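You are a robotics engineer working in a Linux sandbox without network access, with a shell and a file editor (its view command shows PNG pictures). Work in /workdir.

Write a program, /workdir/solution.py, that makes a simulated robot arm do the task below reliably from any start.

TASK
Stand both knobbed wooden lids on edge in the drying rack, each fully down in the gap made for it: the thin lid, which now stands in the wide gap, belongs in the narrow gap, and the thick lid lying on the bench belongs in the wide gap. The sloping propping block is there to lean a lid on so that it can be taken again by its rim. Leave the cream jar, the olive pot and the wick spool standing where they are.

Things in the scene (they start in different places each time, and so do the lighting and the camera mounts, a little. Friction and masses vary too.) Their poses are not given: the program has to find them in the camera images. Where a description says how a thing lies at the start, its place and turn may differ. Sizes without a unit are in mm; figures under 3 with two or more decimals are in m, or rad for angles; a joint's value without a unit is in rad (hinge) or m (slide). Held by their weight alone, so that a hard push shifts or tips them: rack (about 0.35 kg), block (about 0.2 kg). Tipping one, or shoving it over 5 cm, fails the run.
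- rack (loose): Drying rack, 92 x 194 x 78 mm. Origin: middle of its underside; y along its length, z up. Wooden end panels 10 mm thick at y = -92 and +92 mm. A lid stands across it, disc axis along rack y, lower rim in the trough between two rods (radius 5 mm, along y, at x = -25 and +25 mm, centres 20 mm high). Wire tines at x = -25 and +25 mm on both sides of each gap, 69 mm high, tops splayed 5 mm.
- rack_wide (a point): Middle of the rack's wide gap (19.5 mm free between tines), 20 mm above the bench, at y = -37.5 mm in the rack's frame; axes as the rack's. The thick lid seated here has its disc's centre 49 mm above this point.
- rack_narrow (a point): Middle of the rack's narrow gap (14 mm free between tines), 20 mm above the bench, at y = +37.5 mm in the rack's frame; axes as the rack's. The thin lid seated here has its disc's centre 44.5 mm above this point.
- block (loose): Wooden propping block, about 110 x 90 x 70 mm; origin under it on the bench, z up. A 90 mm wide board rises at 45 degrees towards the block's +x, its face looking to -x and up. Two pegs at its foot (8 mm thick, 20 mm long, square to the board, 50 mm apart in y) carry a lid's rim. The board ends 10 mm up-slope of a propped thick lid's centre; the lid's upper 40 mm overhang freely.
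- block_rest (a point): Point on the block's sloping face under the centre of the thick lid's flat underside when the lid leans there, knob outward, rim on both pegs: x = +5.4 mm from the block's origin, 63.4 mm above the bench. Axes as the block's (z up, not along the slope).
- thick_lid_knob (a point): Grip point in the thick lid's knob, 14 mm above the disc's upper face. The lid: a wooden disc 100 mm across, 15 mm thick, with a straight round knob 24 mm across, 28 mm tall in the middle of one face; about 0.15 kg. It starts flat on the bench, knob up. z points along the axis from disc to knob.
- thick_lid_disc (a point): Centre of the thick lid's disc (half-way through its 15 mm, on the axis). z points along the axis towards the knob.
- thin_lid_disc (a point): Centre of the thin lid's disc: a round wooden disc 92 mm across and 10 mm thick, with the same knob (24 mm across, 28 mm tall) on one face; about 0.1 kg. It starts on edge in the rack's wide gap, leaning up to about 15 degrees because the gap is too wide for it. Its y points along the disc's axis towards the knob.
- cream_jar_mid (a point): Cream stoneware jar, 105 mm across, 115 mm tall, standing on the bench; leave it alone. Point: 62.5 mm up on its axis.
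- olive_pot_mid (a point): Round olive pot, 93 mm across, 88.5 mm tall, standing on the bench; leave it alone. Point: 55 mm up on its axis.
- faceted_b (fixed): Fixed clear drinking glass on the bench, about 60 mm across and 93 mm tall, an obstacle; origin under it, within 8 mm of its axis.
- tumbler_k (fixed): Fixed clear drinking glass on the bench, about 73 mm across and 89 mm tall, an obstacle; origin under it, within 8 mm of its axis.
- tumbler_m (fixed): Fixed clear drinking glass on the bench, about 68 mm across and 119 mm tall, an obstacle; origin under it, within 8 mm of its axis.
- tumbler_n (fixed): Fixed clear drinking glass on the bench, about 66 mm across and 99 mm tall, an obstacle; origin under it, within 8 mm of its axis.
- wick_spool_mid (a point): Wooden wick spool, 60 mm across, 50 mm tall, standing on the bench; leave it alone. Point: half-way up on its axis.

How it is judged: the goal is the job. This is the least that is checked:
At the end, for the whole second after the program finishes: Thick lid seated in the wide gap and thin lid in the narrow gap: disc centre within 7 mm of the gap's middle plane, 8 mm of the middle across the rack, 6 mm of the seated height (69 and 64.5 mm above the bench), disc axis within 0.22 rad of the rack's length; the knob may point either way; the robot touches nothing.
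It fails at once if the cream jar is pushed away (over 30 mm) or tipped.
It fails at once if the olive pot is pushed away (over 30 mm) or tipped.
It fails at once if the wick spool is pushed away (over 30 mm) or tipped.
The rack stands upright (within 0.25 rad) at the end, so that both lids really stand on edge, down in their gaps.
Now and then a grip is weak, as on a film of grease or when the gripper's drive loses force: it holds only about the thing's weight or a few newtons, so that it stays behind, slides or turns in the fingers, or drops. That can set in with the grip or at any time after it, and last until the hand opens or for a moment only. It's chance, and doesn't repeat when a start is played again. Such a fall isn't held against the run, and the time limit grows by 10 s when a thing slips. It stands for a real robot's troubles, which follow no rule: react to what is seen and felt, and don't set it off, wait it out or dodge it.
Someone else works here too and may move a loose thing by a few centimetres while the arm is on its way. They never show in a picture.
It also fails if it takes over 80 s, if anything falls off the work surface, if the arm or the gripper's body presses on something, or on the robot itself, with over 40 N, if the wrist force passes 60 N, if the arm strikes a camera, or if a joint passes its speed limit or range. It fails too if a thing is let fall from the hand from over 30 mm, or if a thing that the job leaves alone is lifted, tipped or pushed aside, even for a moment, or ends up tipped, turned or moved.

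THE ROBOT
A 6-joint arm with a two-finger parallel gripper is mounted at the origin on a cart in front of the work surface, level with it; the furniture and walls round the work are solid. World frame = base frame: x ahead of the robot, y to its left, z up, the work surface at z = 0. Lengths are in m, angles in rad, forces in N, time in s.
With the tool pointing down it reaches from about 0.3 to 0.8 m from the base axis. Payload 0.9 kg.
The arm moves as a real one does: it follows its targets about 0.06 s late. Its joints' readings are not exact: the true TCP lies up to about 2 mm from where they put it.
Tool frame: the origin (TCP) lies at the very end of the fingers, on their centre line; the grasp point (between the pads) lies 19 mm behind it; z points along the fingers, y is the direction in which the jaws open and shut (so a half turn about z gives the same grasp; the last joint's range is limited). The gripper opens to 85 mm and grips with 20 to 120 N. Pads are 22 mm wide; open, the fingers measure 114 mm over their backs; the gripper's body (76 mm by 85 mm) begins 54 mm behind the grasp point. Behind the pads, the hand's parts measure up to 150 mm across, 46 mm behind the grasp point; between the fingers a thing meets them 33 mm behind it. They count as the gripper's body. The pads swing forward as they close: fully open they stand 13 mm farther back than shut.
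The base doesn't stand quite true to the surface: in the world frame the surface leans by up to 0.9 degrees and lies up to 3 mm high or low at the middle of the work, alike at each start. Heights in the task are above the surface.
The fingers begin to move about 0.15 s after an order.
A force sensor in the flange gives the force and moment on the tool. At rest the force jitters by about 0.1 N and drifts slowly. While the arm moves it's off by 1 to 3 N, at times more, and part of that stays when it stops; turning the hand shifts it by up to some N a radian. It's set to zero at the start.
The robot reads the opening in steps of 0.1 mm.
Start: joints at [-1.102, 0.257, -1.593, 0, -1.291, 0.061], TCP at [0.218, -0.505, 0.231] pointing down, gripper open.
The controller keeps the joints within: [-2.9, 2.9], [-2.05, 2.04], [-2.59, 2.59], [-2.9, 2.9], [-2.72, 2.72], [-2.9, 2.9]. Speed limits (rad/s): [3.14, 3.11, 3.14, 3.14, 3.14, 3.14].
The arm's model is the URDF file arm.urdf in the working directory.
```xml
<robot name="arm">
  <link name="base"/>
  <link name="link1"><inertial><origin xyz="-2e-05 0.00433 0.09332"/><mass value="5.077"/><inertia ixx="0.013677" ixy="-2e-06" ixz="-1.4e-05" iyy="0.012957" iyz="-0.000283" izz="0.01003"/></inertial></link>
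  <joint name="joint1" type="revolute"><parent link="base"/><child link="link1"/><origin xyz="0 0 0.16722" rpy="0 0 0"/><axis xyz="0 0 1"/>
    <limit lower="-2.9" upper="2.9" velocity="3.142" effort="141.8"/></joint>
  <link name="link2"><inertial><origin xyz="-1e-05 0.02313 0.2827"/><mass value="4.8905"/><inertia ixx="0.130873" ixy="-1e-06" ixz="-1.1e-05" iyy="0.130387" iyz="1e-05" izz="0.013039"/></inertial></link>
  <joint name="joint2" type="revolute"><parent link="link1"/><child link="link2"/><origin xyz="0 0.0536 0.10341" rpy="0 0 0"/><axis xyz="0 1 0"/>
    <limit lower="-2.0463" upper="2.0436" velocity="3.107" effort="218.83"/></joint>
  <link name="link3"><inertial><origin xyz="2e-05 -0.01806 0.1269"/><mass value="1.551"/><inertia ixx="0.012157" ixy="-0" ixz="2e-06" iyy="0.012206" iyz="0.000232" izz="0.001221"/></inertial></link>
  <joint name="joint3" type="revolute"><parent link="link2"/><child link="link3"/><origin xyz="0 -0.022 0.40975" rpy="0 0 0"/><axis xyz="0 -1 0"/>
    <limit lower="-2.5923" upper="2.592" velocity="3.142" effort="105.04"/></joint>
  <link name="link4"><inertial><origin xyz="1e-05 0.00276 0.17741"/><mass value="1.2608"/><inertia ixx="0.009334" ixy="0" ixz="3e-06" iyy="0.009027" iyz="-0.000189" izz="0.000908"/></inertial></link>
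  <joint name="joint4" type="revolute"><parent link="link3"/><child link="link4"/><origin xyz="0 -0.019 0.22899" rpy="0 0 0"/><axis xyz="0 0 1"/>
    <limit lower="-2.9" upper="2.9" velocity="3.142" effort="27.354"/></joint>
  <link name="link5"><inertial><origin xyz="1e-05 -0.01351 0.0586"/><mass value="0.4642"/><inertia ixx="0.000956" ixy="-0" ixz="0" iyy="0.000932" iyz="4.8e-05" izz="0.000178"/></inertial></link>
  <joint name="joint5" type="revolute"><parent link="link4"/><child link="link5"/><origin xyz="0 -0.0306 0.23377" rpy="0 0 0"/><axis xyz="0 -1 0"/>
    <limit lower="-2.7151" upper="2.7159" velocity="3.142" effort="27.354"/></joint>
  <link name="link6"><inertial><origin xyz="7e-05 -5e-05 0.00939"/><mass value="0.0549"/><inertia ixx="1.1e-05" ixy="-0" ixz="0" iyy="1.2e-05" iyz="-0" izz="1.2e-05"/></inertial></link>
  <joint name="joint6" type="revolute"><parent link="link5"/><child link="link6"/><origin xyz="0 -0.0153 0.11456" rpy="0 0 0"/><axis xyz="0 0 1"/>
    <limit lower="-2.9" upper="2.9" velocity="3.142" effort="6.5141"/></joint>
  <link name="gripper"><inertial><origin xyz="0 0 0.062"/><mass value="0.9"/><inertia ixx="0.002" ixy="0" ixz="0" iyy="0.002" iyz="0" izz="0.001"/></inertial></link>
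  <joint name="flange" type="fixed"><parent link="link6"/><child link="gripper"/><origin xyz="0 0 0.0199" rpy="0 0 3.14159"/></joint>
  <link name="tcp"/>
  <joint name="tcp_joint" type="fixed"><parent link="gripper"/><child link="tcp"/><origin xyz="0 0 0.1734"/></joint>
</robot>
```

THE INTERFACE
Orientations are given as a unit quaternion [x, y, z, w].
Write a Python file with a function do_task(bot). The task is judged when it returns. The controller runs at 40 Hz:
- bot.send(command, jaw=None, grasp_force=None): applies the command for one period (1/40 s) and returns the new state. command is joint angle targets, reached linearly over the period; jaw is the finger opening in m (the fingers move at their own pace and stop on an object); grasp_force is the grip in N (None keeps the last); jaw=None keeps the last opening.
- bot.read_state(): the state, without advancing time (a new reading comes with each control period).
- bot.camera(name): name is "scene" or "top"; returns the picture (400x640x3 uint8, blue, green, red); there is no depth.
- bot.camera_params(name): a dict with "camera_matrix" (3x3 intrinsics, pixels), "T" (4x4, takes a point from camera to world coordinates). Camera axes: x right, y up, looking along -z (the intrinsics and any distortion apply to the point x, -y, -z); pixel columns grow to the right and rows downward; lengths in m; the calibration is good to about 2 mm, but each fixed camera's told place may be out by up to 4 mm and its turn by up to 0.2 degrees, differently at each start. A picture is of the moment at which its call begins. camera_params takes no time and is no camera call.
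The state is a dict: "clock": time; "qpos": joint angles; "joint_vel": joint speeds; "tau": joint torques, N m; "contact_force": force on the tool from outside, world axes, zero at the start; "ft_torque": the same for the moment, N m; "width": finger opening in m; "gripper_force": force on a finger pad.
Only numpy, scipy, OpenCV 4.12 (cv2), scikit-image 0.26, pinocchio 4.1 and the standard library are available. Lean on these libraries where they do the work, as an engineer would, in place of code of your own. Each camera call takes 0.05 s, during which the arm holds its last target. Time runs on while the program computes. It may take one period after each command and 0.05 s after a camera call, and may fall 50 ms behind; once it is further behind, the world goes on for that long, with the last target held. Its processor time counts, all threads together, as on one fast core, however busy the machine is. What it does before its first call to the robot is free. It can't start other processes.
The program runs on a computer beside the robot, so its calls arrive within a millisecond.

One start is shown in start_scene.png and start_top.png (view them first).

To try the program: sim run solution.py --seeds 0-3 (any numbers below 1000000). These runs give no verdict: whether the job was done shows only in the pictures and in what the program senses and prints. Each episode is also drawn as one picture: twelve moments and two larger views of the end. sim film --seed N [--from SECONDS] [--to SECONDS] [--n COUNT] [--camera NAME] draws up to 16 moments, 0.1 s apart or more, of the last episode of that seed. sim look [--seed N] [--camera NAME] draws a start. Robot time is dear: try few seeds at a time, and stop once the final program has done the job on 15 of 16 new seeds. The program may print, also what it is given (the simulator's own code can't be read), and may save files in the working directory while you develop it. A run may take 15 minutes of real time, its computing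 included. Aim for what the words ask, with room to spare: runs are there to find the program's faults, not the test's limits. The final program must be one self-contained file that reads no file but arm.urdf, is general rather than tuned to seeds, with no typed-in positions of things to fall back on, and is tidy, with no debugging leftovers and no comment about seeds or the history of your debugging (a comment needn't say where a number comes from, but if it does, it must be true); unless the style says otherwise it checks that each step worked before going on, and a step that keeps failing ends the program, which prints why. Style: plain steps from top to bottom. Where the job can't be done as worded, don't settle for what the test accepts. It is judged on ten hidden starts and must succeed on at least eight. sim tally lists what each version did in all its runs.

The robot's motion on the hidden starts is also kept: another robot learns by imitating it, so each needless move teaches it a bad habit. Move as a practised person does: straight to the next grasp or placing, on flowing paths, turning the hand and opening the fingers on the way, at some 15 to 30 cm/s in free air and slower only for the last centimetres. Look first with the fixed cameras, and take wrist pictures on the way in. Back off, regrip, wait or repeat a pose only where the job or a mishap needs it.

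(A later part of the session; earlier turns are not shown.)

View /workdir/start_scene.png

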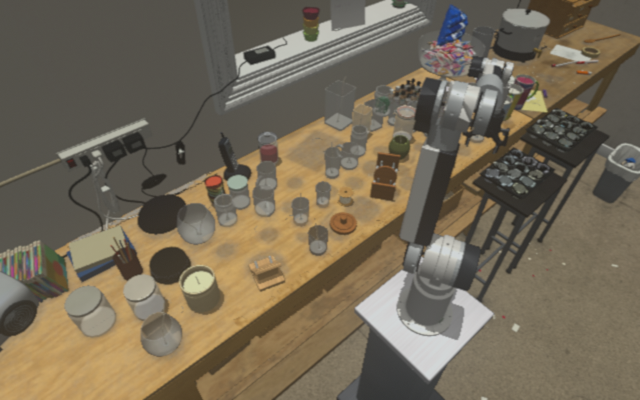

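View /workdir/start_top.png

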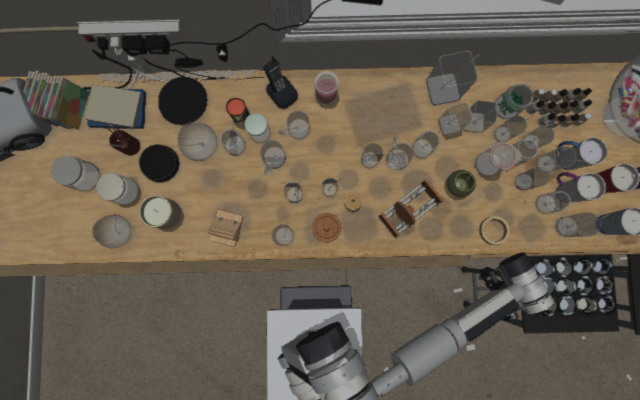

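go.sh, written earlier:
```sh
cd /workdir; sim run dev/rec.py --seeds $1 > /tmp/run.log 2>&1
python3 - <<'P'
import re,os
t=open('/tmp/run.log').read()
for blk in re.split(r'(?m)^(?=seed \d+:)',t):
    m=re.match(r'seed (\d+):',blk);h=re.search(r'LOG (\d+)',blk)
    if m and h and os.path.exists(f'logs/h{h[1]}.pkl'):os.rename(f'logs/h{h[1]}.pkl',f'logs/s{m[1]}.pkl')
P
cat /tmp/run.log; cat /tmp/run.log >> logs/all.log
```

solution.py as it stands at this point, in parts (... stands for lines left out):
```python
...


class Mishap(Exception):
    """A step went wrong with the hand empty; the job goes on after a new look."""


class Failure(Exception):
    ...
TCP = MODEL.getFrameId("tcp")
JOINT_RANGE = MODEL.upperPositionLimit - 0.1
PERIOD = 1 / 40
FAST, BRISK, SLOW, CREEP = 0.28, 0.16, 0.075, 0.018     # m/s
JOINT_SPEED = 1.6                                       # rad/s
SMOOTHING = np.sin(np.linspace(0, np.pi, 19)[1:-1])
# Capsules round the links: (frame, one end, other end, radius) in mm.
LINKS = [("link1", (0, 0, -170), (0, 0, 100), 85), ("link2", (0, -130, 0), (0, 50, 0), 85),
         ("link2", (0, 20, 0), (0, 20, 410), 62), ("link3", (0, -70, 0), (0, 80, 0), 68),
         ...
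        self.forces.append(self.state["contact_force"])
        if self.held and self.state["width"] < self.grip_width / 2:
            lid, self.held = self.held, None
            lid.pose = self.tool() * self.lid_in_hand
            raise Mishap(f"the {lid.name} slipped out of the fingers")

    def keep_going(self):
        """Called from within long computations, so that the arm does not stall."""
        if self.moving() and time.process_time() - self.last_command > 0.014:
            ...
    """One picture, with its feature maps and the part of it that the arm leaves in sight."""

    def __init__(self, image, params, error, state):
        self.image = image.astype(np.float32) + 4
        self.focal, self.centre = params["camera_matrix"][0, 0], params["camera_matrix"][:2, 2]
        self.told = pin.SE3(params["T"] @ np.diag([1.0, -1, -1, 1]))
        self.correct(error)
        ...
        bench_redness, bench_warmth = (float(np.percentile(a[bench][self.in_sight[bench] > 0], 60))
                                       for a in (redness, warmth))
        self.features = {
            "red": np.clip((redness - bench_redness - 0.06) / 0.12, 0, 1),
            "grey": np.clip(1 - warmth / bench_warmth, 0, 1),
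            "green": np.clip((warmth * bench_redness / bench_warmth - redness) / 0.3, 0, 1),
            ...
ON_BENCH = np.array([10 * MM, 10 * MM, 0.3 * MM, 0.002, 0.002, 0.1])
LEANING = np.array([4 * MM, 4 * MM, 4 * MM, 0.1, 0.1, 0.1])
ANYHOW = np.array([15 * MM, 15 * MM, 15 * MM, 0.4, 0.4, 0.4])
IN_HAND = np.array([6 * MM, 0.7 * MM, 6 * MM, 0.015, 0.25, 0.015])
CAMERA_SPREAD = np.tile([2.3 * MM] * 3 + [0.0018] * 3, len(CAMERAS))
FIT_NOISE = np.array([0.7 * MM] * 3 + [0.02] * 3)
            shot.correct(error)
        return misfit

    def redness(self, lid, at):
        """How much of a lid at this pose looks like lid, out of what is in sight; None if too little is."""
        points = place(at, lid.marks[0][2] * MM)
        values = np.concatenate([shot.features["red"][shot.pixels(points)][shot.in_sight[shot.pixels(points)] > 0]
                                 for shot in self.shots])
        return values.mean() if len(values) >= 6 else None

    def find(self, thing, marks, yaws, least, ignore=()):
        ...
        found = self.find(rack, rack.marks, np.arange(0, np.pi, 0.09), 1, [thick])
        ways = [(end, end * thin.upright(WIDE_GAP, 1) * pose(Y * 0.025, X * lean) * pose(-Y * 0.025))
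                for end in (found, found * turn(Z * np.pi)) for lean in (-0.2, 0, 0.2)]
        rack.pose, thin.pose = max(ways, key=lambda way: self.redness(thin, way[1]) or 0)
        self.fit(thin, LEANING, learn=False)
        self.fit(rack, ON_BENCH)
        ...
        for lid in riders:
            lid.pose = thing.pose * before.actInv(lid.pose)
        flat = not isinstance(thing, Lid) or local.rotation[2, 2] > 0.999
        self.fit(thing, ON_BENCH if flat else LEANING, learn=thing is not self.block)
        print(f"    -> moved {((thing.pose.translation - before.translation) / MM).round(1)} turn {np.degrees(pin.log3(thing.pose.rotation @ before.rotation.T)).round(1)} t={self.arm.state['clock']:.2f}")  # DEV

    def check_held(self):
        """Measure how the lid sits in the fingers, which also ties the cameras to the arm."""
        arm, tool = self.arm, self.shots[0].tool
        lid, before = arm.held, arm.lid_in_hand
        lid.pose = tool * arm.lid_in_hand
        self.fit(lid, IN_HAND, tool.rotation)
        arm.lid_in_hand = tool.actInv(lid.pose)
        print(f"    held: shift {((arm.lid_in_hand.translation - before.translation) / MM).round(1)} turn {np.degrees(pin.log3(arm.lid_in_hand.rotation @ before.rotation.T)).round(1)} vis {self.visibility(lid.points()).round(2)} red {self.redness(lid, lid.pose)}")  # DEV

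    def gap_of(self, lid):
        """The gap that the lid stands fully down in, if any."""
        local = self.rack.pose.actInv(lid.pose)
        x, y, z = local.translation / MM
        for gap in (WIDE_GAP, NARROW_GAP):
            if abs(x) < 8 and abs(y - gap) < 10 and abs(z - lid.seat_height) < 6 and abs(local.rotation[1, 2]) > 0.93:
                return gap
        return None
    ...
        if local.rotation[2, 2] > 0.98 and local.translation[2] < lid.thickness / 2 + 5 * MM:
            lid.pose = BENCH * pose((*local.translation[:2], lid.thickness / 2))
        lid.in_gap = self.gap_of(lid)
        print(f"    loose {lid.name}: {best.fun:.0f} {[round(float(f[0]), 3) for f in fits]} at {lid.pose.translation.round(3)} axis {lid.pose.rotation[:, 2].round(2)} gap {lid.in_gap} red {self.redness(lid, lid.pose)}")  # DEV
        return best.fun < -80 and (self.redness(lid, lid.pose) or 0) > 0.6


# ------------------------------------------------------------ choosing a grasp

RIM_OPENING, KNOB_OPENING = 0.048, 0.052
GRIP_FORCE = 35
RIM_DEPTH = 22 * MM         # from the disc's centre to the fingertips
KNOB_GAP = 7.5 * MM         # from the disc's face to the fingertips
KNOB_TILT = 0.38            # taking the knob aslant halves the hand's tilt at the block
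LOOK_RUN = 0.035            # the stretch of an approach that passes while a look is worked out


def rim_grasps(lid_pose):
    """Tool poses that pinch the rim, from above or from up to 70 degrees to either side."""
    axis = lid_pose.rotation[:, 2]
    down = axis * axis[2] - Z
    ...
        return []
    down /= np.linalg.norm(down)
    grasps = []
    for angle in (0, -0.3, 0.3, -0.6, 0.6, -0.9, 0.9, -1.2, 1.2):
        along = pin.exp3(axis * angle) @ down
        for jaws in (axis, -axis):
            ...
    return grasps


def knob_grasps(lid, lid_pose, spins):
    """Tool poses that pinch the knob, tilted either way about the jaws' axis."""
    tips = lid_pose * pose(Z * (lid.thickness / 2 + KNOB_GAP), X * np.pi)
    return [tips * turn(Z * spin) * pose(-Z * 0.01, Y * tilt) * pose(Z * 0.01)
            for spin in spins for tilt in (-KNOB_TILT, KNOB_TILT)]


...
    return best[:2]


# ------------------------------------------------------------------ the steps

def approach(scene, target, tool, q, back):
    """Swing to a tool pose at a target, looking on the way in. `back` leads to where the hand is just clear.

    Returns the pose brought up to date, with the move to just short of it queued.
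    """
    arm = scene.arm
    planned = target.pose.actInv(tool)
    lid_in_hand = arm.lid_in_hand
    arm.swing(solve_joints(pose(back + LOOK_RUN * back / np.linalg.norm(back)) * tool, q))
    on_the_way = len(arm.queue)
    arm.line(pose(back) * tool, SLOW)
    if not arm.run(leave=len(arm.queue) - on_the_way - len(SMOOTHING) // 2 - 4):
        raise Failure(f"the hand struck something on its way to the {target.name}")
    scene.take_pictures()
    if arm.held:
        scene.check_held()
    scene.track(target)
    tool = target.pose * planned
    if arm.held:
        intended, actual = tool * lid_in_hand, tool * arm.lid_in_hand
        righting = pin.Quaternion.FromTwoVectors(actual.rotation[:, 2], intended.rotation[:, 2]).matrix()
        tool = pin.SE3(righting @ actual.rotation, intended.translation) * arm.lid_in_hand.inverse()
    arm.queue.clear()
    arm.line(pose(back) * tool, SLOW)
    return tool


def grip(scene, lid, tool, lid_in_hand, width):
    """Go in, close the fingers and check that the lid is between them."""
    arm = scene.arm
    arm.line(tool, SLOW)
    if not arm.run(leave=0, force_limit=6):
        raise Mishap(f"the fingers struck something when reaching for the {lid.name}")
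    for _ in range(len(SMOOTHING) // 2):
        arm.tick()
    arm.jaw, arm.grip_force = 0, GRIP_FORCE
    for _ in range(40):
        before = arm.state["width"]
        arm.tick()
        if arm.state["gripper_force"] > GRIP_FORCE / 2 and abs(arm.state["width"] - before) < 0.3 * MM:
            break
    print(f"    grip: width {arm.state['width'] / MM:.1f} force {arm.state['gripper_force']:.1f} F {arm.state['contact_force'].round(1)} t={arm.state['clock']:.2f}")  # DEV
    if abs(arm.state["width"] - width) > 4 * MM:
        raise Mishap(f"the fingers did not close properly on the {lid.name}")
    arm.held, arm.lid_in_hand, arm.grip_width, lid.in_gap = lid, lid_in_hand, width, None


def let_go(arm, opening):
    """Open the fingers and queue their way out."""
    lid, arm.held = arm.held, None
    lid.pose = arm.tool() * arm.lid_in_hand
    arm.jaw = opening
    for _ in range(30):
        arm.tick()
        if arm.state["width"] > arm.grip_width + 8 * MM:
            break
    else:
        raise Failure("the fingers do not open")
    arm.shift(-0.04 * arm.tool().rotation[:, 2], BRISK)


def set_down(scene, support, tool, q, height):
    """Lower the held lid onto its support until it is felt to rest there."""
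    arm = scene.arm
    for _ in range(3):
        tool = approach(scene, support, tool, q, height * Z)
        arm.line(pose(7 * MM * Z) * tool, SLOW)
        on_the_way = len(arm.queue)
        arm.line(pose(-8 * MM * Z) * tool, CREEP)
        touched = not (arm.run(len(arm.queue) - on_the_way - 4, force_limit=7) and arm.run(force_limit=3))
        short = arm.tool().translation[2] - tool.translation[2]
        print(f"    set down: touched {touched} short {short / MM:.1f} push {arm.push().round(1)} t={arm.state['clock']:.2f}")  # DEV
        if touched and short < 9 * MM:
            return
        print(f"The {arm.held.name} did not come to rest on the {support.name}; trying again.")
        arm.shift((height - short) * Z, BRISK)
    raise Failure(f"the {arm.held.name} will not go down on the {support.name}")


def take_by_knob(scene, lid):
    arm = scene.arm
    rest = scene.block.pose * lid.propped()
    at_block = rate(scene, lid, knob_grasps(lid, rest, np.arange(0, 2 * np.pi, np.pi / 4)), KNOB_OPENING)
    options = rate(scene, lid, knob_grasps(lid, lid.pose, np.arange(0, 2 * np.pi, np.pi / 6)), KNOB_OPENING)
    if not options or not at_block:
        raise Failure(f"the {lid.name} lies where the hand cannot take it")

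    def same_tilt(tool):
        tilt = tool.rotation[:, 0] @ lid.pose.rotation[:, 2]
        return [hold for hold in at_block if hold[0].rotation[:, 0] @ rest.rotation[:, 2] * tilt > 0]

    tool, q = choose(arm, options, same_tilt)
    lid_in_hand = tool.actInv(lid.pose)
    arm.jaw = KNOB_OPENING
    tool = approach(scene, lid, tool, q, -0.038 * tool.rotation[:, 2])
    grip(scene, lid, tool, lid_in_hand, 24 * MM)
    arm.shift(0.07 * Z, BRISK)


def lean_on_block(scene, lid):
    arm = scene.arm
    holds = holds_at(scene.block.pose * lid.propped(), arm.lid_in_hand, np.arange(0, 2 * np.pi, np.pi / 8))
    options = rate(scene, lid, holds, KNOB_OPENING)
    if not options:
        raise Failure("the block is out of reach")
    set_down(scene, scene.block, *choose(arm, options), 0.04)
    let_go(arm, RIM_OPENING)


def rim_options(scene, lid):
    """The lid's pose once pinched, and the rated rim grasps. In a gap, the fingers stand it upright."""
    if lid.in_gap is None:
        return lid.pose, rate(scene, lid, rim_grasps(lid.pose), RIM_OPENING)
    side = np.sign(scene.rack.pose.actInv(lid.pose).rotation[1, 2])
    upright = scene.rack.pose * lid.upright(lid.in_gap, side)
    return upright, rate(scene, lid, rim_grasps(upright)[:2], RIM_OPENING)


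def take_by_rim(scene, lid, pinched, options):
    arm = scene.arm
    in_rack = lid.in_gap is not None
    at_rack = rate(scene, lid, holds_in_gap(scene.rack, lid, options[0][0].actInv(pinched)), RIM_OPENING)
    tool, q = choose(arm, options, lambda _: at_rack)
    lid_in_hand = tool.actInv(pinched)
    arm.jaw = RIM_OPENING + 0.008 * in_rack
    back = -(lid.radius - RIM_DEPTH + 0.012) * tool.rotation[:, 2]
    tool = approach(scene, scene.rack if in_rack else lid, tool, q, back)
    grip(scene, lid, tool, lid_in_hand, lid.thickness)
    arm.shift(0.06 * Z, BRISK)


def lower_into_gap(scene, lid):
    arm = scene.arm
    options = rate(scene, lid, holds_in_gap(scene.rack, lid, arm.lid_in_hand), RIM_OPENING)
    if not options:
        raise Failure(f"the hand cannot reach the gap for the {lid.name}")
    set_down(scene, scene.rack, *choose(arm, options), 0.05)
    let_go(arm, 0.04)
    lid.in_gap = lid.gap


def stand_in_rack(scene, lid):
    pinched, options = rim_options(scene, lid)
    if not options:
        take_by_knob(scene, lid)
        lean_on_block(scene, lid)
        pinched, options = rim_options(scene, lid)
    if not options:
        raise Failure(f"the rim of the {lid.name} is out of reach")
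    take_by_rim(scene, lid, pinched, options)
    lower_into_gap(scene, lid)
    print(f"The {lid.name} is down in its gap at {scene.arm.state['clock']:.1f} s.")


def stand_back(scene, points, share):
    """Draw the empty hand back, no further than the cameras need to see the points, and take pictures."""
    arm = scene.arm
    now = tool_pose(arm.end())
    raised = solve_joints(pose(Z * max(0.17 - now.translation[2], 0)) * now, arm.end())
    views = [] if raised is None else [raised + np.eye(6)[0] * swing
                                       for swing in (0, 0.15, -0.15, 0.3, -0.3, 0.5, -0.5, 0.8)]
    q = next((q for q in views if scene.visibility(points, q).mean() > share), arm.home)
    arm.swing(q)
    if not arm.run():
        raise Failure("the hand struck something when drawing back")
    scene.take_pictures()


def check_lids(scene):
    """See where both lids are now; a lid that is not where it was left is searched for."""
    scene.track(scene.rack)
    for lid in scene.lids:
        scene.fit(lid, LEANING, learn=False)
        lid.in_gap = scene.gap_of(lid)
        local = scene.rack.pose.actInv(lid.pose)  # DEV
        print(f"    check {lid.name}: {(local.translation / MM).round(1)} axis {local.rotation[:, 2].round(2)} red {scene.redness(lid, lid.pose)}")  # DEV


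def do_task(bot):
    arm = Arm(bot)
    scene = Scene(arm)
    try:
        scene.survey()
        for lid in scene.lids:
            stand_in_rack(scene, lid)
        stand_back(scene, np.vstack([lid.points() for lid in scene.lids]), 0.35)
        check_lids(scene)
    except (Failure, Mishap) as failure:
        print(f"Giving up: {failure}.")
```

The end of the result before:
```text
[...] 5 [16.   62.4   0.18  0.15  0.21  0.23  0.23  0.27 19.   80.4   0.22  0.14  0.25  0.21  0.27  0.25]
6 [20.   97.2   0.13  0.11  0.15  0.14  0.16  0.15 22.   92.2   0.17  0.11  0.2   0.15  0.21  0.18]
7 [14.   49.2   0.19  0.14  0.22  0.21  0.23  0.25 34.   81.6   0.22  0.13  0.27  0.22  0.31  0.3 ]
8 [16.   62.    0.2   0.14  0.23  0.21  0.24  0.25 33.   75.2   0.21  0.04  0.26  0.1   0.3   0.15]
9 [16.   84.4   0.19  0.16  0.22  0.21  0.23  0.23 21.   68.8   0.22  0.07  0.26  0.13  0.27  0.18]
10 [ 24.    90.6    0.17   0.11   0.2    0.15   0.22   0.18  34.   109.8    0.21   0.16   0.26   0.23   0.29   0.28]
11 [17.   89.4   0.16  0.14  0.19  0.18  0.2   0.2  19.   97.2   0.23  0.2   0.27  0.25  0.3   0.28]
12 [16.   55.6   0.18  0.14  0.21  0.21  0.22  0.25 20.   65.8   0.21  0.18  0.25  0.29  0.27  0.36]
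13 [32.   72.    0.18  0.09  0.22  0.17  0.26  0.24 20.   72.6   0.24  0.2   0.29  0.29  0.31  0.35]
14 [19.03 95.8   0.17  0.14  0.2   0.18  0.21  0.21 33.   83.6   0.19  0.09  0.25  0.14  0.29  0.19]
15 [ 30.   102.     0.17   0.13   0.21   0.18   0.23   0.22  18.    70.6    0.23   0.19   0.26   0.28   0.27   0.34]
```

```bash
cd /workdir; python3 - <<'E'
s=open('solution.py').read()
def rep(a,b):
    global s
    assert a in s,a
    s=s.replace(a,b)
rep('''        self.image = image.astype(np.float32) + 4
''','''        haze = 0.8 * np.percentile(image[::5, ::5], 0.3, axis=(0, 1))
        self.image = np.maximum(image - np.float32(haze), 0) + 5
''')
rep("bench_redness - 0.06","bench_redness - 0.07")
rep('''        self.fit(lid, IN_HAND, tool.rotation)
        arm.lid_in_hand = tool.actInv(lid.pose)
        print(f"    held: shift {((arm.lid_in_hand.translation - before.translation) / MM).round(1)} turn {np.degrees(pin.log3(arm.lid_in_hand.rotation @ before.rotation.T)).round(1)} vis {self.visibility(lid.points()).round(2)} red {self.redness(lid, lid.pose)}")  # DEV
''','''        print(f"    held vis {self.visibility(lid.points()).round(2)} red {self.redness(lid, lid.pose)}")  # DEV
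        if self.visibility(lid.points()).max() < 0.5:
            return
        self.fit(lid, SLIPPED, tool.rotation, learn=False)
        seen = tool.actInv(lid.pose)
        print(f"    held: shift {((seen.translation - before.translation) / MM).round(1)} turn {np.degrees(np.arccos(seen.rotation[:, 2] @ before.rotation[:, 2])):.1f}")  # DEV
        if (np.linalg.norm(seen.translation - before.translation) < 10 * MM
                and seen.rotation[:, 2] @ before.rotation[:, 2] > np.cos(0.15)):
            lid.pose = tool * before
            was = self.camera_error  # DEV
            self.fit(lid, GRIPPED, tool.rotation)
            print(f"    held tight: shift {((tool.actInv(lid.pose).translation - before.translation) / MM).round(1)} cam {((self.camera_error - was) / MM).round(1)}")  # DEV
        else:
            print(f"The {lid.name} has shifted in the fingers.")
        arm.lid_in_hand = tool.actInv(lid.pose)
''')
rep("IN_HAND = np.array([6 * MM, 0.7 * MM, 6 * MM, 0.015, 0.25, 0.015])","GRIPPED = np.array([2 * MM, 0.7 * MM, 1.5 * MM, 0.015, 0.03, 0.015])\nSLIPPED = np.array([8 * MM, 0.7 * MM, 12 * MM, 0.015, 0.4, 0.015])")
rep("abs(x) < 8 and abs(y - gap) < 10 and abs(z - lid.seat_height) < 6","abs(x) < 10 and abs(y - gap) < 11 and abs(z - lid.seat_height) < 10")
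rep("FAST, BRISK, SLOW, CREEP = 0.28, 0.16, 0.075, 0.018 ","FAST, BRISK, SLOW, GENTLE, CREEP = 0.28, 0.16, 0.08, 0.04, 0.018 ")
rep("GRIP_FORCE = 35","GRIP_FORCE = 25")
rep('''        self.fit(thing, ON_BENCH if flat else LEANING, learn=thing is not self.block)
''','''        self.fit(thing, ON_BENCH if flat else LEANING, learn=thing is not self.block)
''')
rep('''t={self.arm.state['clock']:.2f}")  # DEV

    def check_held''','''t={self.arm.state['clock']:.2f}")  # DEV
        return np.linalg.norm(thing.pose.translation - before.translation)

    def check_held''')
s=s[:s.index("# ------------------------------------------------------------------ the steps")]+'''# ------------------------------------------------------------------ the steps

def approach(scene, target, plan):
    """Swing to a target, looking on the way in, and plan anew if it has been moved.

    plan() gives the tool pose, its joint angles, and the offset from there to where the
    hand is just clear. Returns the corrected pose, with the move up to that offset queued.
    """
    arm = scene.arm
    for _ in range(4):
        tool, q, clear = plan()
        planned, lid_in_hand = target.pose.actInv(tool), arm.lid_in_hand
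        arm.swing(solve_joints(pose(clear * (1 + LOOK_RUN / np.linalg.norm(clear))) * tool, q))
        swing = len(arm.queue)
        arm.line(pose(clear) * tool, SLOW)
        if not arm.run(leave=len(arm.queue) - swing - LAG - 2):
            raise Failure(f"the hand struck something on its way to the {target.name}")
        scene.take_pictures()
        if arm.held:
            scene.check_held()
        moved = scene.track(target)
        arm.queue.clear()
        if moved < 12 * MM:
            break
        print(f"The {target.name} has been moved by {moved / MM:.0f} mm.")
    else:
        raise Failure(f"the {target.name} does not stay in one place")
    tool = target.pose * planned
    if arm.held:
        intended, actual = tool * lid_in_hand, tool * arm.lid_in_hand
        righting = pin.Quaternion.FromTwoVectors(actual.rotation[:, 2], intended.rotation[:, 2]).matrix()
        tool = pin.SE3(righting @ actual.rotation, intended.translation) * arm.lid_in_hand.inverse()
    arm.line(pose(clear) * tool, SLOW)
    return tool


def open_and_withdraw(arm, opening):
    """Open the fingers and queue their way out."""
    free = min(arm.state["width"] + 8 * MM, opening - MM)
    arm.jaw = opening
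    if not arm.wait(1, lambda: arm.state["width"] > free):
        raise Failure("the fingers do not open")
    arm.shift(-0.04 * arm.tool().rotation[:, 2], BRISK)


def grip(arm, lid, tool, lid_pose, width):
    """Go in, close the fingers, check that the lid is between them and start to lift it."""
    opening = arm.jaw
    arm.line(tool, SLOW)
    if not arm.run(leave=0, force_limit=6):
        open_and_withdraw(arm, opening)
        raise Mishap(f"the fingers struck something on reaching for the {lid.name}")
    arm.wait(LAG * PERIOD)
    arm.jaw, arm.grip_force = 0, GRIP_FORCE
    arm.wait(0.8, lambda: arm.state["gripper_force"] > 0.7 * GRIP_FORCE)
    arm.wait(2 * PERIOD)
    print(f"    grip: width {arm.state['width'] / MM:.1f} force {arm.state['gripper_force']:.1f} push {arm.push().round(1)} t={arm.state['clock']:.2f}")  # DEV
    if abs(arm.state["width"] - width) > 4 * MM:
        open_and_withdraw(arm, opening)
        raise Mishap(f"the fingers did not close properly on the {lid.name}")
    arm.held, arm.lid_in_hand, arm.grip_width, lid.in_gap = lid, tool.actInv(lid_pose), width, None
    arm.shift(0.065 * Z, BRISK)
    arm.wait(LAG * PERIOD)      # past the jump in force as the lid leaves its support


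def set_down(scene, support, holds, height, leeway):
    """Lower the held lid until it is felt to rest on its support, and let go."""
    arm, lid = scene.arm, scene.arm.held

    def plan():
        options = rate(scene, lid, holds(), arm.grip_width + 0.02)
        if not options:
            raise Failure(f"the hand cannot bring the {lid.name} to the {support.name}")
        return *choose(arm, options), height * Z

    for _ in range(3):
        tool = approach(scene, support, plan)
        arm.line(pose(0.028 * Z) * tool, SLOW)
        arm.line(pose(0.005 * Z) * tool, GENTLE)
        descent = len(arm.queue)
        arm.line(pose(-0.01 * Z) * tool, CREEP)
        touched = not (arm.run(leave=len(arm.queue) - descent, force_limit=6) and arm.run(force_limit=3))  # DEV
        short = arm.tool().translation[2] - tool.translation[2]
        print(f"    set down: touched {touched} short {short / MM:.1f} push {arm.push().round(1)} t={arm.state['clock']:.2f}")  # DEV
        scene.take_pictures()
        lid.pose = arm.tool() * arm.lid_in_hand
        if scene.track(support) < 10 * MM and short < leeway:
            arm.held = None
            open_and_withdraw(arm, RIM_OPENING)
            return
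        print(f"The {lid.name} did not come to rest on the {support.name}; lifting it to try again.")
        arm.shift((height - short + 0.01) * Z, BRISK)
        arm.wait(2 * LAG * PERIOD)
    raise Failure(f"the {lid.name} will not go down on the {support.name}")


def take_by_knob(scene, lid):
    arm = scene.arm

    def plan():
        rest = scene.block.pose * lid.propped()
        at_block = rate(scene, lid, knob_grasps(lid, rest, 8), KNOB_OPENING)
        options = rate(scene, lid, knob_grasps(lid, lid.pose, 12), KNOB_OPENING)
        if not options:
            raise Failure(f"the {lid.name} lies where the hand cannot take it")

        def same_tilt(tool):
            tilt = tool.rotation[:, 0] @ lid.pose.rotation[:, 2]
            return [hold for hold in at_block if hold[0].rotation[:, 0] @ rest.rotation[:, 2] * tilt > 0]

        tool, q = choose(arm, options, same_tilt)
        return tool, q, -0.038 * tool.rotation[:, 2]

    arm.jaw = KNOB_OPENING
    tool = approach(scene, lid, plan)
    grip(arm, lid, tool, lid.pose, 24 * MM)


def lean_on_block(scene, lid):
    def holds():
        rest = scene.block.pose * lid.propped()
        return holds_at(rest, scene.arm.lid_in_hand, np.arange(16) * np.pi / 8)

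    set_down(scene, scene.block, holds, height=0.04, leeway=0.015)


def pinched_pose(scene, lid):
    """The lid's pose once its rim is pinched: in a gap, the fingers stand it upright."""
    if lid.in_gap is None:
        return lid.pose
    side = np.sign(scene.rack.pose.actInv(lid.pose).rotation[1, 2])
    return scene.rack.pose * lid.upright(lid.in_gap, side)


def rim_options(scene, lid):
    angles = RIM_ANGLES if lid.in_gap is None else [0]
    return rate(scene, lid, rim_grasps(pinched_pose(scene, lid), angles), RIM_OPENING)


def take_by_rim(scene, lid):
    arm = scene.arm

    def plan():
        options = rim_options(scene, lid)
        if not options:
            raise Mishap(f"the rim of the {lid.name} is out of reach")
        lid_in_hand = options[0][0].actInv(pinched_pose(scene, lid))
        at_rack = rate(scene, lid, holds_in_gap(scene.rack, lid, lid_in_hand), RIM_OPENING)
        tool, q = choose(arm, options, lambda _: at_rack)
        return tool, q, -(lid.radius - RIM_DEPTH + 0.012) * tool.rotation[:, 2]

    arm.jaw = RIM_OPENING if lid.in_gap is None else RIM_OPENING + 8 * MM
    tool = approach(scene, lid if lid.in_gap is None else scene.rack, plan)
    grip(arm, lid, tool, pinched_pose(scene, lid), lid.thickness)


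def lower_into_gap(scene, lid):
    # The leeway allows for a lid that has slid down in the fingers; one caught on the tines stops higher.
    set_down(scene, scene.rack, lambda: holds_in_gap(scene.rack, lid, scene.arm.lid_in_hand),
             height=0.055, leeway=0.024)
    lid.in_gap = lid.gap
    print(f"The {lid.name} is down in its gap at {scene.arm.state['clock']:.1f} s.")


def stand_back(scene, points, share):
    """Draw the empty hand back, no further than the cameras need to see the points, and take pictures."""
    arm = scene.arm
    now = tool_pose(arm.end())
    raised = solve_joints(pose(Z * max(0.17 - now.translation[2], 0)) * now, arm.end())
    swings = [] if raised is None else [0, 0.15, -0.15, 0.3, -0.3, 0.5, -0.5, 0.8]
    views = (raised + np.eye(6)[0] * swing for swing in swings)
    arm.swing(next((q for q in views if scene.visibility(points, q).mean() > share), arm.home))
    if not arm.run():
        raise Failure("the hand struck something on drawing back")
    scene.take_pictures()


def find_again(scene, lid):
    """Look for a lid near where it was lost, then over the whole bench."""
    near = pose(lid.pose.translation * (1, 1, 0))
    for points, share in ((place(near, ring(0.04, 0.04)), 0.7), (place(near, ring(0.2, 0.04)), 1)):
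        stand_back(scene, points, share)
        lid.pose = None
        scene.track(scene.rack)
        scene.track(scene.block)
        if scene.find_loose(lid):
            return
    raise Failure(f"the {lid.name} is not to be seen")


def check_both(scene):
    """Draw back and see that both lids stand in their gaps."""
    stand_back(scene, np.vstack([lid.points() for lid in scene.lids]), 0.4)
    scene.track(scene.rack)
    for lid in scene.lids:
        scene.fit(lid, LEANING, learn=False)
        local = scene.rack.pose.actInv(lid.pose)  # DEV
        print(f"    check {lid.name}: {(local.translation / MM).round(1)} axis {local.rotation[:, 2].round(2)} red {scene.redness(lid, lid.pose)}")  # DEV
        if scene.gap_of(lid) != lid.gap or scene.redness(lid, lid.pose, unseen=1) < 0.5:
            raise Mishap(lid, f"the {lid.name} is not seen in its gap")


def do_task(bot):
    arm = Arm(bot)
    scene = Scene(arm)
    try:
        scene.survey()
        for _ in range(6):
            try:
                for lid in (scene.thin, scene.thick):
                    if lid.in_gap == lid.gap:
                        continue
                    if not rim_options(scene, lid):
                        take_by_knob(scene, lid)
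                        lean_on_block(scene, lid)
                    take_by_rim(scene, lid)
                    lower_into_gap(scene, lid)
                check_both(scene)
                print("Both lids stand in their gaps.")
                return
            except Mishap as mishap:
                print(f"Mishap at {arm.state['clock']:.1f} s: {mishap}.")
                find_again(scene, mishap.lid)
        raise Failure("too many mishaps")
    except Failure as failure:
        print(f"Giving up: {failure}.")
'''
rep('''    """A step went wrong with the hand empty; the job goes on after a new look."""
''','''    """A lid is not where it should be and the hand is empty; the job goes on after a new look."""

    def __init__(self, lid, what):
        super().__init__(what)
        self.lid = lid
''')
s=s.replace('raise Mishap(f"','raise Mishap(lid, f"')
rep('''            lid.pose = self.tool() * self.lid_in_hand
''','''            lid.pose = self.tool() * self.lid_in_hand
            self.queue.clear()
''')
rep('''    def keep_going(self):''','''    def wait(self, seconds, until=lambda: False):
        """Let time pass, playing what is queued. True as soon as the condition holds."""
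        for _ in range(round(seconds / PERIOD)):
            self.tick()
            if until():
                return True
        return False

    def keep_going(self):''')
rep("# Capsules round","LAG = len(SMOOTHING) // 2                               # periods\n# Capsules round")
rep("def rim_grasps(lid_pose):","def rim_grasps(lid_pose, angles):")
rep("from above or from up to 70 degrees to either side","at these angles from its highest point")
rep("for angle in (0, -0.3, 0.3, -0.6, 0.6, -0.9, 0.9, -1.2, 1.2):","for angle in angles:")
rep("KNOB_GAP =","RIM_ANGLES = np.linspace(-1.2, 1.2, 9)\nKNOB_GAP =")
rep("def knob_grasps(lid, lid_pose, spins):","def knob_grasps(lid, lid_pose, count):")
rep("for spin in spins for tilt in","for spin in np.arange(count) * 2 * np.pi / count for tilt in")
rep("def redness(self, lid, at):","def redness(self, lid, at, unseen=0):")
rep("out of what is in sight; None if too little is.","out of what is in sight.")
rep("if len(values) >= 6 else None","if len(values) >= 6 else unseen")
rep("self.redness(thin, way[1]) or 0","self.redness(thin, way[1])")
rep("(self.redness(lid, lid.pose) or 0)","self.redness(lid, lid.pose)")
open('solution.py','w').write(s)
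E
time sh dev/go.sh 0-3
```

```text
seed 0: ran (22.31 s, 0.36 s of it while the program computed)
  peaks (forces smoothed over 0.04 s; joint_speed as a share of its limit): {'wrist_N': 6.77, 'joint_speed': 0.5}
  printed:
        chose q [-0.56  0.47 -1.66  0.01 -1.02 -0.67] spare 97 room 16 tilt 1
        track rack: here 1.01 best 1.01 vis [0.36 0.58]
        -> moved [0.1 0.6 0. ] turn [-0.   0.   0.2] t=1.89
        grip: width 9.4 force 29.8 push [-1.3 -0.2  1.9] t=3.14
        chose q [-0.66  0.58 -1.5   0.01 -1.07 -0.77] spare 34 room 24 tilt 1
        held vis [0.19 0.25] red 0.8789042830467224
        track rack: here 1.81 best 1.81 vis [0.54 0.59]
        -> moved [-0.1  0.1  0. ] turn [-0.   0.  -0.1] t=4.39
        set down: touched True short 2.2 push [-1.7  0.5  5.5] t=5.82
        track rack: here 1.63 best 1.63 vis [0.5  0.57]
        -> moved [ 0.2  0.9 -0. ] turn [-0.   0.   0.3] t=5.82
    The thin lid is down in its gap at 6.2 s.
        chose q [-0.31  0.7  -1.51  0.1  -1.31  0.18] spare 19 room 20 tilt 22
        track thick lid: here 1.33 best 1.39 vis [0.25 1.  ]
        -> moved [-0.   0.3  0. ] turn [ 0.   0.1 -5. ] t=7.97
        grip: width 22.9 force 25.5 push [ 0.4 -2.1  6. ] t=9.12
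        chose q [ 0.44  0.88 -1.09 -0.05 -1.65 -2.39] spare 38 room 19 tilt 27
        held vis [0.72 0.8 ] red 0.8939949870109558
        held: shift [ 0.4 -0.1 -0.3] turn 0.7
        held tight: shift [ 0.1 -0.1 -0.1] cam [ 0.2  0.1 -0.5  0.2 -0.2  0.1 -0.   0.8  0.4 -0.  -0.1  0.3]
        track block: here 0.99 best 0.99 vis [0.89 1.  ]
        -> moved [0.1 1.2 0. ] turn [ 0.   0.  -0.7] t=12.07
        set down: touched True short 1.3 push [1.  0.2 5.4] t=13.29
        track block: here 0.12 best 0.53 vis [0.75 1.  ]
        -> moved [ 35.8 -44.1  -0.4] turn [ 0.   0.1 -5.1] t=13.29
    The thick lid did not come to rest on the block; lifting it to try again.
        chose q [ 0.38  1.03 -0.87 -0.12 -1.83 -2.01] spare 2 room 15 tilt 35
        held vis [0.67 0.83] red 0.9976699352264404
        held: shift [ 0.1 -0.  -0.3] turn 0.0
        held tight: shift [ 0.1  0.  -0.1] cam [ 0.   0.1  0.4  0.   0.1 -0.3  0.  -0.2 -0.4 -0.1  0.   0. ]
        track block: here 0.21 best 1.04 vis [0.86 1.  ]
        -> moved [-38.8  44.    0.3] turn [-0.  -0.1  5. ] t=14.70
    The block has been moved by 59 mm.
        chose q [ 0.47  0.97 -0.98 -0.12 -1.78 -1.99] spare 41 room 15 tilt 35
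        held vis [0.68 0.81] red 0.9852895736694336
        held: shift [ 0.  -0.   0.7] turn 1.1
        held tight: shift [ 0.  -0.   0.4] cam [ 0.  -0.  -0.   0.  -0.1  0.1  0.1  0.1  0.1  0.  -0.1 -0.1]
        track block: here 0.85 best 0.85 vis [0.91 1.  ]
        -> moved [ 1.  -0.1  0. ] turn [ 0.  -0.  -0.4] t=15.65
        set down: touched True short 1.5 push [1.4 0.  4.4] t=16.85
        track block: here 0.14 best 0.55 vis [0.8  0.99]
        -> moved [ 25.9 -66.1  -0.6] turn [-0.1 -0.2 25. ] t=16.85
    The thick lid did not come to rest on the block; lifting it to try again.
        chose q [ 0.51  0.97 -1.08 -0.42 -1.73 -1.96] spare 14 room 14 tilt 43
        held vis [0.67 0.81] red 0.9705733060836792
        held: shift [ 0.9 -0.3 -0.6] turn 0.7
        held tight: shift [ 0.5 -0.2 -0.3] cam [ 0.1 -0.  -0.3 -0.1 -0.1 -0.2 -0.1  0.2  0.1 -0.1  0.   0.1]
        track block: here 0.62 best 1.18 vis [0.92 1.  ]
        -> moved [-25.7  66.6   0.6] turn [  0.1   0.2 -23.4] t=18.38
    The block has been moved by 71 mm.
        chose q [ 0.48  0.97 -0.99 -0.13 -1.77 -1.98] spare 41 room 15 tilt 35
        held vis [0.69 0.85] red 0.974716067314148
        held: shift [-0.2  0.1  0.1] turn 0.1
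        held tight: shift [-0.1  0.1  0. ] cam [-0.  -0.   0.1  0.   0.   0.   0.  -0.  -0.   0.  -0.  -0.1]
        track block: here 0.81 best 0.81 vis [0.89 1.  ]
        -> moved [-0.  -1.6 -0. ] turn [ 0.   0.  -1.4] t=19.31
        set down: touched True short 1.4 push [0.4 1.1 4.6] t=20.51
        track block: here 0.14 best 0.52 vis [0.81 0.99]
        -> moved [ 25.6 -65.4  -0.6] turn [-0.1 -0.2 24.9] t=20.51
    The thick lid did not come to rest on the block; lifting it to try again.
    Giving up: the thick lid will not go down on the block.
    LOG 75684227
seed 1: ran (19.73 s, 0.28 s of it while the program computed)
  peaks (forces smoothed over 0.04 s; joint_speed as a share of its limit): {'wrist_N': 31.03, 'joint_speed': 0.5}
  printed:
        chose q [ 0.65  0.64 -1.37  0.01 -1.12  0.97] spare 65 room 16 tilt 1
        track rack: here 3.96 best 3.96 vis [0.66 1.  ]
        -> moved [ 0.2 -0.2  0. ] turn [ 0. -0.  0.] t=4.15
        grip: width 9.4 force 29.8 push [ 0.1 -0.1  1.7] t=5.40
        chose q [ 0.58  0.52 -1.57  0.01 -1.04  0.9 ] spare inf room 24 tilt 1
        held vis [0.42 0.67] red 0.9189488291740417
        held: shift [-1.6 -0.1 -0.9] turn 0.4
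        held tight: shift [-0.5 -0.1 -0.3] cam [ 0.2 -0.5 -0.1 -0.3 -0.2 -0.   0.2 -0.2  0.2 -0.3 -0.1 -0.1]
        track rack: here 3.53 best 3.53 vis [0.52 1.  ]
        -> moved [-0.1 -0.6  0. ] turn [ 0. -0. -0.] t=6.80
        set down: touched True short 0.4 push [-1.8  0.2  3.8] t=8.25
        track rack: here 3.07 best 3.07 vis [0.38 0.98]
        -> moved [ 0.3 -0.6 -0. ] turn [ 0.  -0.  -0.2] t=8.25
    The thin lid is down in its gap at 8.6 s.
        chose q [-0.46  0.66 -1.55  0.38 -1.15  0.89] spare 22 room 20 tilt 22
        track thick lid: here 1.85 best 1.87 vis [0.93 1.  ]
        -> moved [ 1.  -2.5 -0. ] turn [ 0.   0.  -1.7] t=11.30
        grip: width 23.1 force 25.2 push [-0.6 -1.3  8.3] t=12.47
        chose q [-0.43  0.85 -1.15 -0.2  -1.49  2.63] spare 30 room 20 tilt 23
        held vis [0.64 0.2 ] red 0.9090235829353333
        held: shift [2.2 0.4 0.9] turn 1.6
        held tight: shift [1.5 0.4 0.6] cam [ 0.8 -0.5  1.4 -0.6 -0.6  0.9  0.3 -0.1  0.4 -0.3 -0.6 -0.1]
        track block: here 0.30 best 0.30 vis [0.54 0.52]
        -> moved [ 3.1 -7.3 -0.1] turn [-0.  -0.   3.6] t=15.00
        set down: touched True short 0.0 push [-0.2  0.1  3.5] t=16.38
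        track block: here 0.06 best 0.31 vis [0.6  0.33]
        -> moved [60.4 54.3  0.8] turn [-0.  -0.1  8.4] t=16.38
    The thick lid did not come to rest on the block; lifting it to try again.
        chose q [-0.31  0.89 -1.07 -0.23 -1.49  2.55] spare -4 room 21 tilt 22
        held vis [0.78 0.17] red 0.9444444179534912
        held: shift [-0.4  0.3 -1. ] turn 2.1
        held tight: shift [ 0.2  0.1 -0.7] cam [ 0.2  0.1  0.1 -0.1  0.   0.3 -0.1 -0.   0.1  0.3 -0.2 -0.4]
        track block: here 0.35 best 0.63 vis [0.8  0.96]
        -> moved [-61.5 -52.   -0.8] turn [ 0.   0.1 -9.3] t=18.18
    The block has been moved by 81 mm.
        chose q [-0.44  0.83 -1.17 -0.19 -1.45  2.58] spare 31 room 20 tilt 21
    Giving up: the hand struck something on its way to the block.
    LOG 71631721
seed 2: ran (23.96 s, 0.33 s of it while the program computed)
  peaks (forces smoothed over 0.04 s; joint_speed as a share of its limit): {'wrist_N': 9.36, 'joint_speed': 0.5}; upsets: ['thick_lid was moved 19 mm at 2.5 s']
  printed:
        chose q [-0.5   0.53 -1.56  0.   -1.05 -1.08] spare 75 room 16 tilt 0
        track rack: here 0.66 best 0.83 vis [0.14 0.89]
        -> moved [-1.   0.3  0. ] turn [-0.   0.   0.1] t=2.13
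        grip: width 9.4 force 29.6 push [-0.3  0.5  2.1] t=3.33
        chose q [-0.55  0.68 -1.33  0.   -1.13 -1.14] spare 65 room 24 tilt 0
        held vis [0.05 0.43] red 0.9589732885360718
        track rack: here 1.25 best 1.25 vis [0.31 0.85]
        -> moved [ 0. -0.  0.] turn [-0.   0.  -0.1] t=4.58
        set down: touched True short -0.3 push [-0.8  0.2  6.5] t=6.16
        track rack: here 1.02 best 1.03 vis [0.26 0.71]
        -> moved [-0.2  1.2 -0. ] turn [-0.  -0.   0.1] t=6.16
    The thin lid is down in its gap at 6.5 s.
        chose q [-0.37  0.66 -1.56  0.26 -1.24 -2.59] spare 45 room 20 tilt 22
        track thick lid: here 1.20 best 1.67 vis [0.87 1.  ]
        -> moved [16.8 -8.2 -0. ] turn [ 0.   0.1 -8.5] t=8.21
    The thick lid has been moved by 19 mm.
        chose q [-0.4   0.67 -1.53  0.3  -1.22 -2.48] spare 41 room 20 tilt 22
        track thick lid: here 1.66 best 1.66 vis [0.81 1.  ]
        -> moved [ 0.  0. -0.] turn [ 0. -0. -0.] t=8.88
        grip: width 22.9 force 26.1 push [ 0.9 -1.   6.5] t=10.11
        chose q [ 0.42  0.75 -1.32  0.54 -1.43 -0.45] spare 74 room 15 tilt 35
        held vis [0.47 0.8 ] red 0.9581331610679626
        held: shift [ 0.6 -0.1 -1.9] turn 1.0
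        held tight: shift [ 0.4 -0.1 -0.8] cam [ 0.1 -0.8 -1.7 -0.6 -0.1  0.3 -0.5  0.6  0.9 -0.5  0.  -0.3]
        track block: here 0.80 best 0.80 vis [0.29 1.  ]
        -> moved [ 0.9 -0.9 -0. ] turn [-0. -0.  0.] t=13.48
        set down: touched True short 0.9 push [ 0.5 -1.3  3.9] t=14.71
        track block: here 0.13 best 0.38 vis [0.33 0.97]
        -> moved [-28.1  49.3   0.4] turn [-0.1 -0.2 23.2] t=14.71
    The thick lid did not come to rest on the block; lifting it to try again.
        chose q [ 0.57  0.86 -1.13  0.44 -1.59 -0.62] spare 24 room 14 tilt 35
        held vis [0.22 0.76] red 0.9666703343391418
        held: shift [-0.   0.2 -0.7] turn 1.0
        held tight: shift [-0.   0.3 -0.3] cam [-0.3 -0.1  0.1  0.2  0.3  0.7 -0.1 -0.  -0.1  0.2  0.1 -0.2]
        track block: here 0.24 best 0.85 vis [0.02 1.  ]
        -> moved [ 22.4 -49.6  -0.4] turn [  0.1   0.3 -23.5] t=16.26
    The block has been moved by 54 mm.
        chose q [ 0.42  0.74 -1.34  0.55 -1.42 -0.48] spare 74 room 15 tilt 36
        held vis [0.39 0.82] red 0.9777697920799255
        held: shift [ 0.3 -0.2  1. ] turn 1.0
        held tight: shift [ 0.1 -0.3  0.6] cam [ 0.1 -0.2 -0.1 -0.2 -0.2 -0.2  0.  -0.1  0.  -0.1 -0.1  0. ]
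        track block: here 0.66 best 0.66 vis [0.13 1.  ]
        -> moved [ 5.3 -0.6  0. ] turn [-0.   0.  -0.6] t=17.26
        set down: touched True short 0.7 push [ 0.3 -0.2  4.8] t=18.56
        track block: here 0.14 best 0.40 vis [0.35 0.97]
        -> moved [-16.9  64.    0.6] turn [-0.1 -0.1 12.7] t=18.56
    The thick lid did not come to rest on the block; lifting it to try again.
        chose q [ 0.5   0.91 -1.09  0.61 -1.63 -0.91] spare 20 room 14 tilt 44
        held vis [0.54 0.76] red 0.9618563055992126
        held: shift [-0.   0.1 -0.2] turn 0.2
        held tight: shift [-0.   0.1 -0.1] cam [-0.  -0.   0.1  0.   0.1  0.1  0.  -0.1 -0.1  0.  -0.  -0.1]
        track block: here 0.20 best 0.71 vis [0.47 1.  ]
        -> moved [  9.6 -64.4  -0.6] turn [ 0.   0.1 -8. ] t=19.98
    The block has been moved by 65 mm.
        chose q [ 0.38  0.82 -1.25  0.62 -1.56 -0.93] spare 84 room 14 tilt 44
        held vis [0.6 0.8] red 0.9550773501396179
        held: shift [-0.2  0.1 -0.1] turn 0.5
        held tight: shift [-0.2  0.1 -0.1] cam [-0.1  0.   0.1  0.  -0.   0.   0.  -0.  -0.   0.   0.   0. ]
        track block: here 0.76 best 0.76 vis [0.44 1.  ]
        -> moved [7.2 1.7 0. ] turn [ 0.   0.  -3.1] t=20.86
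        set down: touched True short 1.8 push [-1.6  0.2  2.5] t=22.11
        track block: here 0.22 best 0.47 vis [0.63 0.97]
        -> moved [-18.6  63.6   0.6] turn [-0.1 -0.1 12.5] t=22.11
    The thick lid did not come to rest on the block; lifting it to try again.
    Giving up: the thick lid will not go down on the block.
    LOG 74129025
seed 3: ran (23.11 s, 0.41 s of it while the program computed)
  peaks (forces smoothed over 0.04 s; joint_speed as a share of its limit): {'wrist_N': 10.63, 'joint_speed': 0.45}; upsets: ['thick_lid was moved 25 mm at 1.7 s']
  printed:
        chose q [-0.67  0.58 -1.5   0.   -1.07 -1.19] spare 75 room 16 tilt 0
        track rack: here 1.68 best 1.69 vis [0.53 0.5 ]
        -> moved [-1.1 -0.2 -0. ] turn [-0.   0.  -0.4] t=1.82
        grip: width 9.4 force 29.7 push [-0.1 -0.  -0.5] t=3.07
        chose q [-0.62  0.43 -1.72  0.   -1.   -1.14] spare inf room 24 tilt 0
        held vis [0.07 0.48] red 0.9039144515991211
        track rack: here 1.13 best 1.15 vis [0.22 0.53]
        -> moved [0.6 0.2 0.1] turn [-0.  -0.  -0.1] t=4.37
        set down: touched True short -0.3 push [-2.  -1.   6.2] t=5.94
        track rack: here 0.65 best 0.71 vis [0.19 0.39]
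        -> moved [ 1.5 -0.6  0. ] turn [ 0.   0.  -0.3] t=5.94
    The thin lid is down in its gap at 6.3 s.
        chose q [-0.23  0.58 -1.73 -0.1  -1.2  -0.22] spare 59 room 20 tilt 21
        track thick lid: here 0.72 best 1.41 vis [0.67 1.  ]
        -> moved [-13.5  22.    0.1] turn [  0.1   0.2 -17. ] t=7.82
    The thick lid has been moved by 26 mm.
        chose q [-0.25  0.55 -1.76  0.01 -1.21 -0.01] spare 60 room 20 tilt 22
        track thick lid: here 1.25 best 1.28 vis [0.22 1.  ]
        -> moved [ 0.5 -0.  -0. ] turn [ 0.   0.  -3.7] t=8.62
        grip: width 22.9 force 25.6 push [ 1.1 -0.8  7.2] t=9.74
        chose q [ 0.65  0.61 -1.49  0.26 -1.37 -2.57] spare 28 room 20 tilt 23
        held vis [0.42 0.83] red 0.9766174554824829
        held: shift [-1.3  0.  -0.7] turn 2.5
        held tight: shift [-0.5  0.  -0.1] cam [-0.4 -0.1 -0.2 -0.1  0.1  0.5 -0.1  0.1  0.2 -0.   0.2 -0.2]
        track block: here 0.90 best 0.90 vis [0.69 1.  ]
        -> moved [-2.5  0.5 -0. ] turn [0.  0.  0.4] t=13.07
        set down: touched True short 3.0 push [2.4 0.3 8. ] t=14.22
        track block: here 0.14 best 0.35 vis [0.56 0.96]
        -> moved [-31.4 -33.7  -0.5] turn [-0.1 -0.2 16.2] t=14.22
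    The thick lid did not come to rest on the block; lifting it to try again.
        chose q [ 0.71  0.53 -1.62  0.16 -1.34 -2.78] spare 73 room 20 tilt 21
        held vis [0.6  0.78] red 0.9325457811355591
        held: shift [-0.9 -0.1  0.4] turn 0.1
        held tight: shift [-0.2 -0.   0.1] cam [-0.1 -0.   0.   0.   0.   0.1 -0.   0.   0.   0.   0.  -0.1]
        track block: here 0.15 best 0.49 vis [0.88 1.  ]
        -> moved [24.  38.7  0.6] turn [  0.1   0.2 -22.1] t=15.67
    The block has been moved by 46 mm.
        chose q [ 0.66  0.56 -1.55  0.27 -1.3  -2.49] spare 30 room 20 tilt 21
        held vis [0.41 0.9 ] red 0.9903009533882141
        held: shift [-0.2 -0.1 -0.5] turn 1.1
        held tight: shift [-0.3 -0.1 -0.2] cam [-0.1  0.  -0.   0.  -0.1  0.1 -0.   0.1  0.1 -0.   0.1  0.1]
        track block: here 0.44 best 0.48 vis [0.61 1.  ]
        -> moved [-1.3 -2.1  0. ] turn [-0. -0.  3.] t=16.67
        set down: touched True short 3.2 push [ 0.8 -0.4  3.9] t=17.77
        track block: here 0.17 best 0.30 vis [0.54 0.95]
        -> moved [-40.5 -21.   -0.3] turn [ 0.  -0.  -0.7] t=17.77
    The thick lid did not come to rest on the block; lifting it to try again.
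        chose q [ 0.69  0.46 -1.7   0.26 -1.25 -2.52] spare 71 room 19 tilt 20
        held vis [0.41 0.83] red 0.9616186022758484
        held: shift [-0.9 -0.1  1. ] turn 1.1
        held tight: shift [-0.3 -0.1  0.3] cam [-0.   0.1  0.1  0.   0.   0.   0.1 -0.   0.   0.1  0.  -0. ]
        track block: here 0.06 best 0.52 vis [0.76 1.  ]
        -> moved [39.1 19.3  0.5] turn [-0.  -0.   1.2] t=19.36
    The block has been moved by 44 mm.
        chose q [ 0.67  0.56 -1.55  0.25 -1.31 -2.54] spare 34 room 19 tilt 21
        held vis [0.39 0.92] red 0.9853195548057556
        held: shift [ 0.4  0.1 -0.6] turn 0.1
        held tight: shift [ 0.2  0.1 -0.2] cam [-0.   0.  -0.1 -0.1 -0.   0.  -0.   0.1  0.1 -0.   0.  -0. ]
        track block: here 0.56 best 0.56 vis [0.61 1.  ]
        -> moved [ 0.3 -0.6  0. ] turn [-0.   0.   0.5] t=20.16
        set down: touched True short 2.4 push [ 1.4 -0.1  7. ] t=21.31
        track block: here 0.14 best 0.31 vis [0.51 0.96]
        -> moved [-17.4 -64.1  -0.8] turn [ 0.   0.  -1.8] t=21.31
    The thick lid did not come to rest on the block; lifting it to try again.
    Giving up: the thick lid will not go down on the block.
    LOG 74243127
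seed 0 drawn, picture: /workdir/pics/film_23_0.png
seed 1 drawn, picture: /workdir/pics/film_23_1.png
seed 2 drawn, picture: /workdir/pics/film_23_2.png
seed 3 drawn, picture: /workdir/pics/film_23_3.png
4 run

real	2m57.089s
user	0m0.124s
sys	0m0.055s
```

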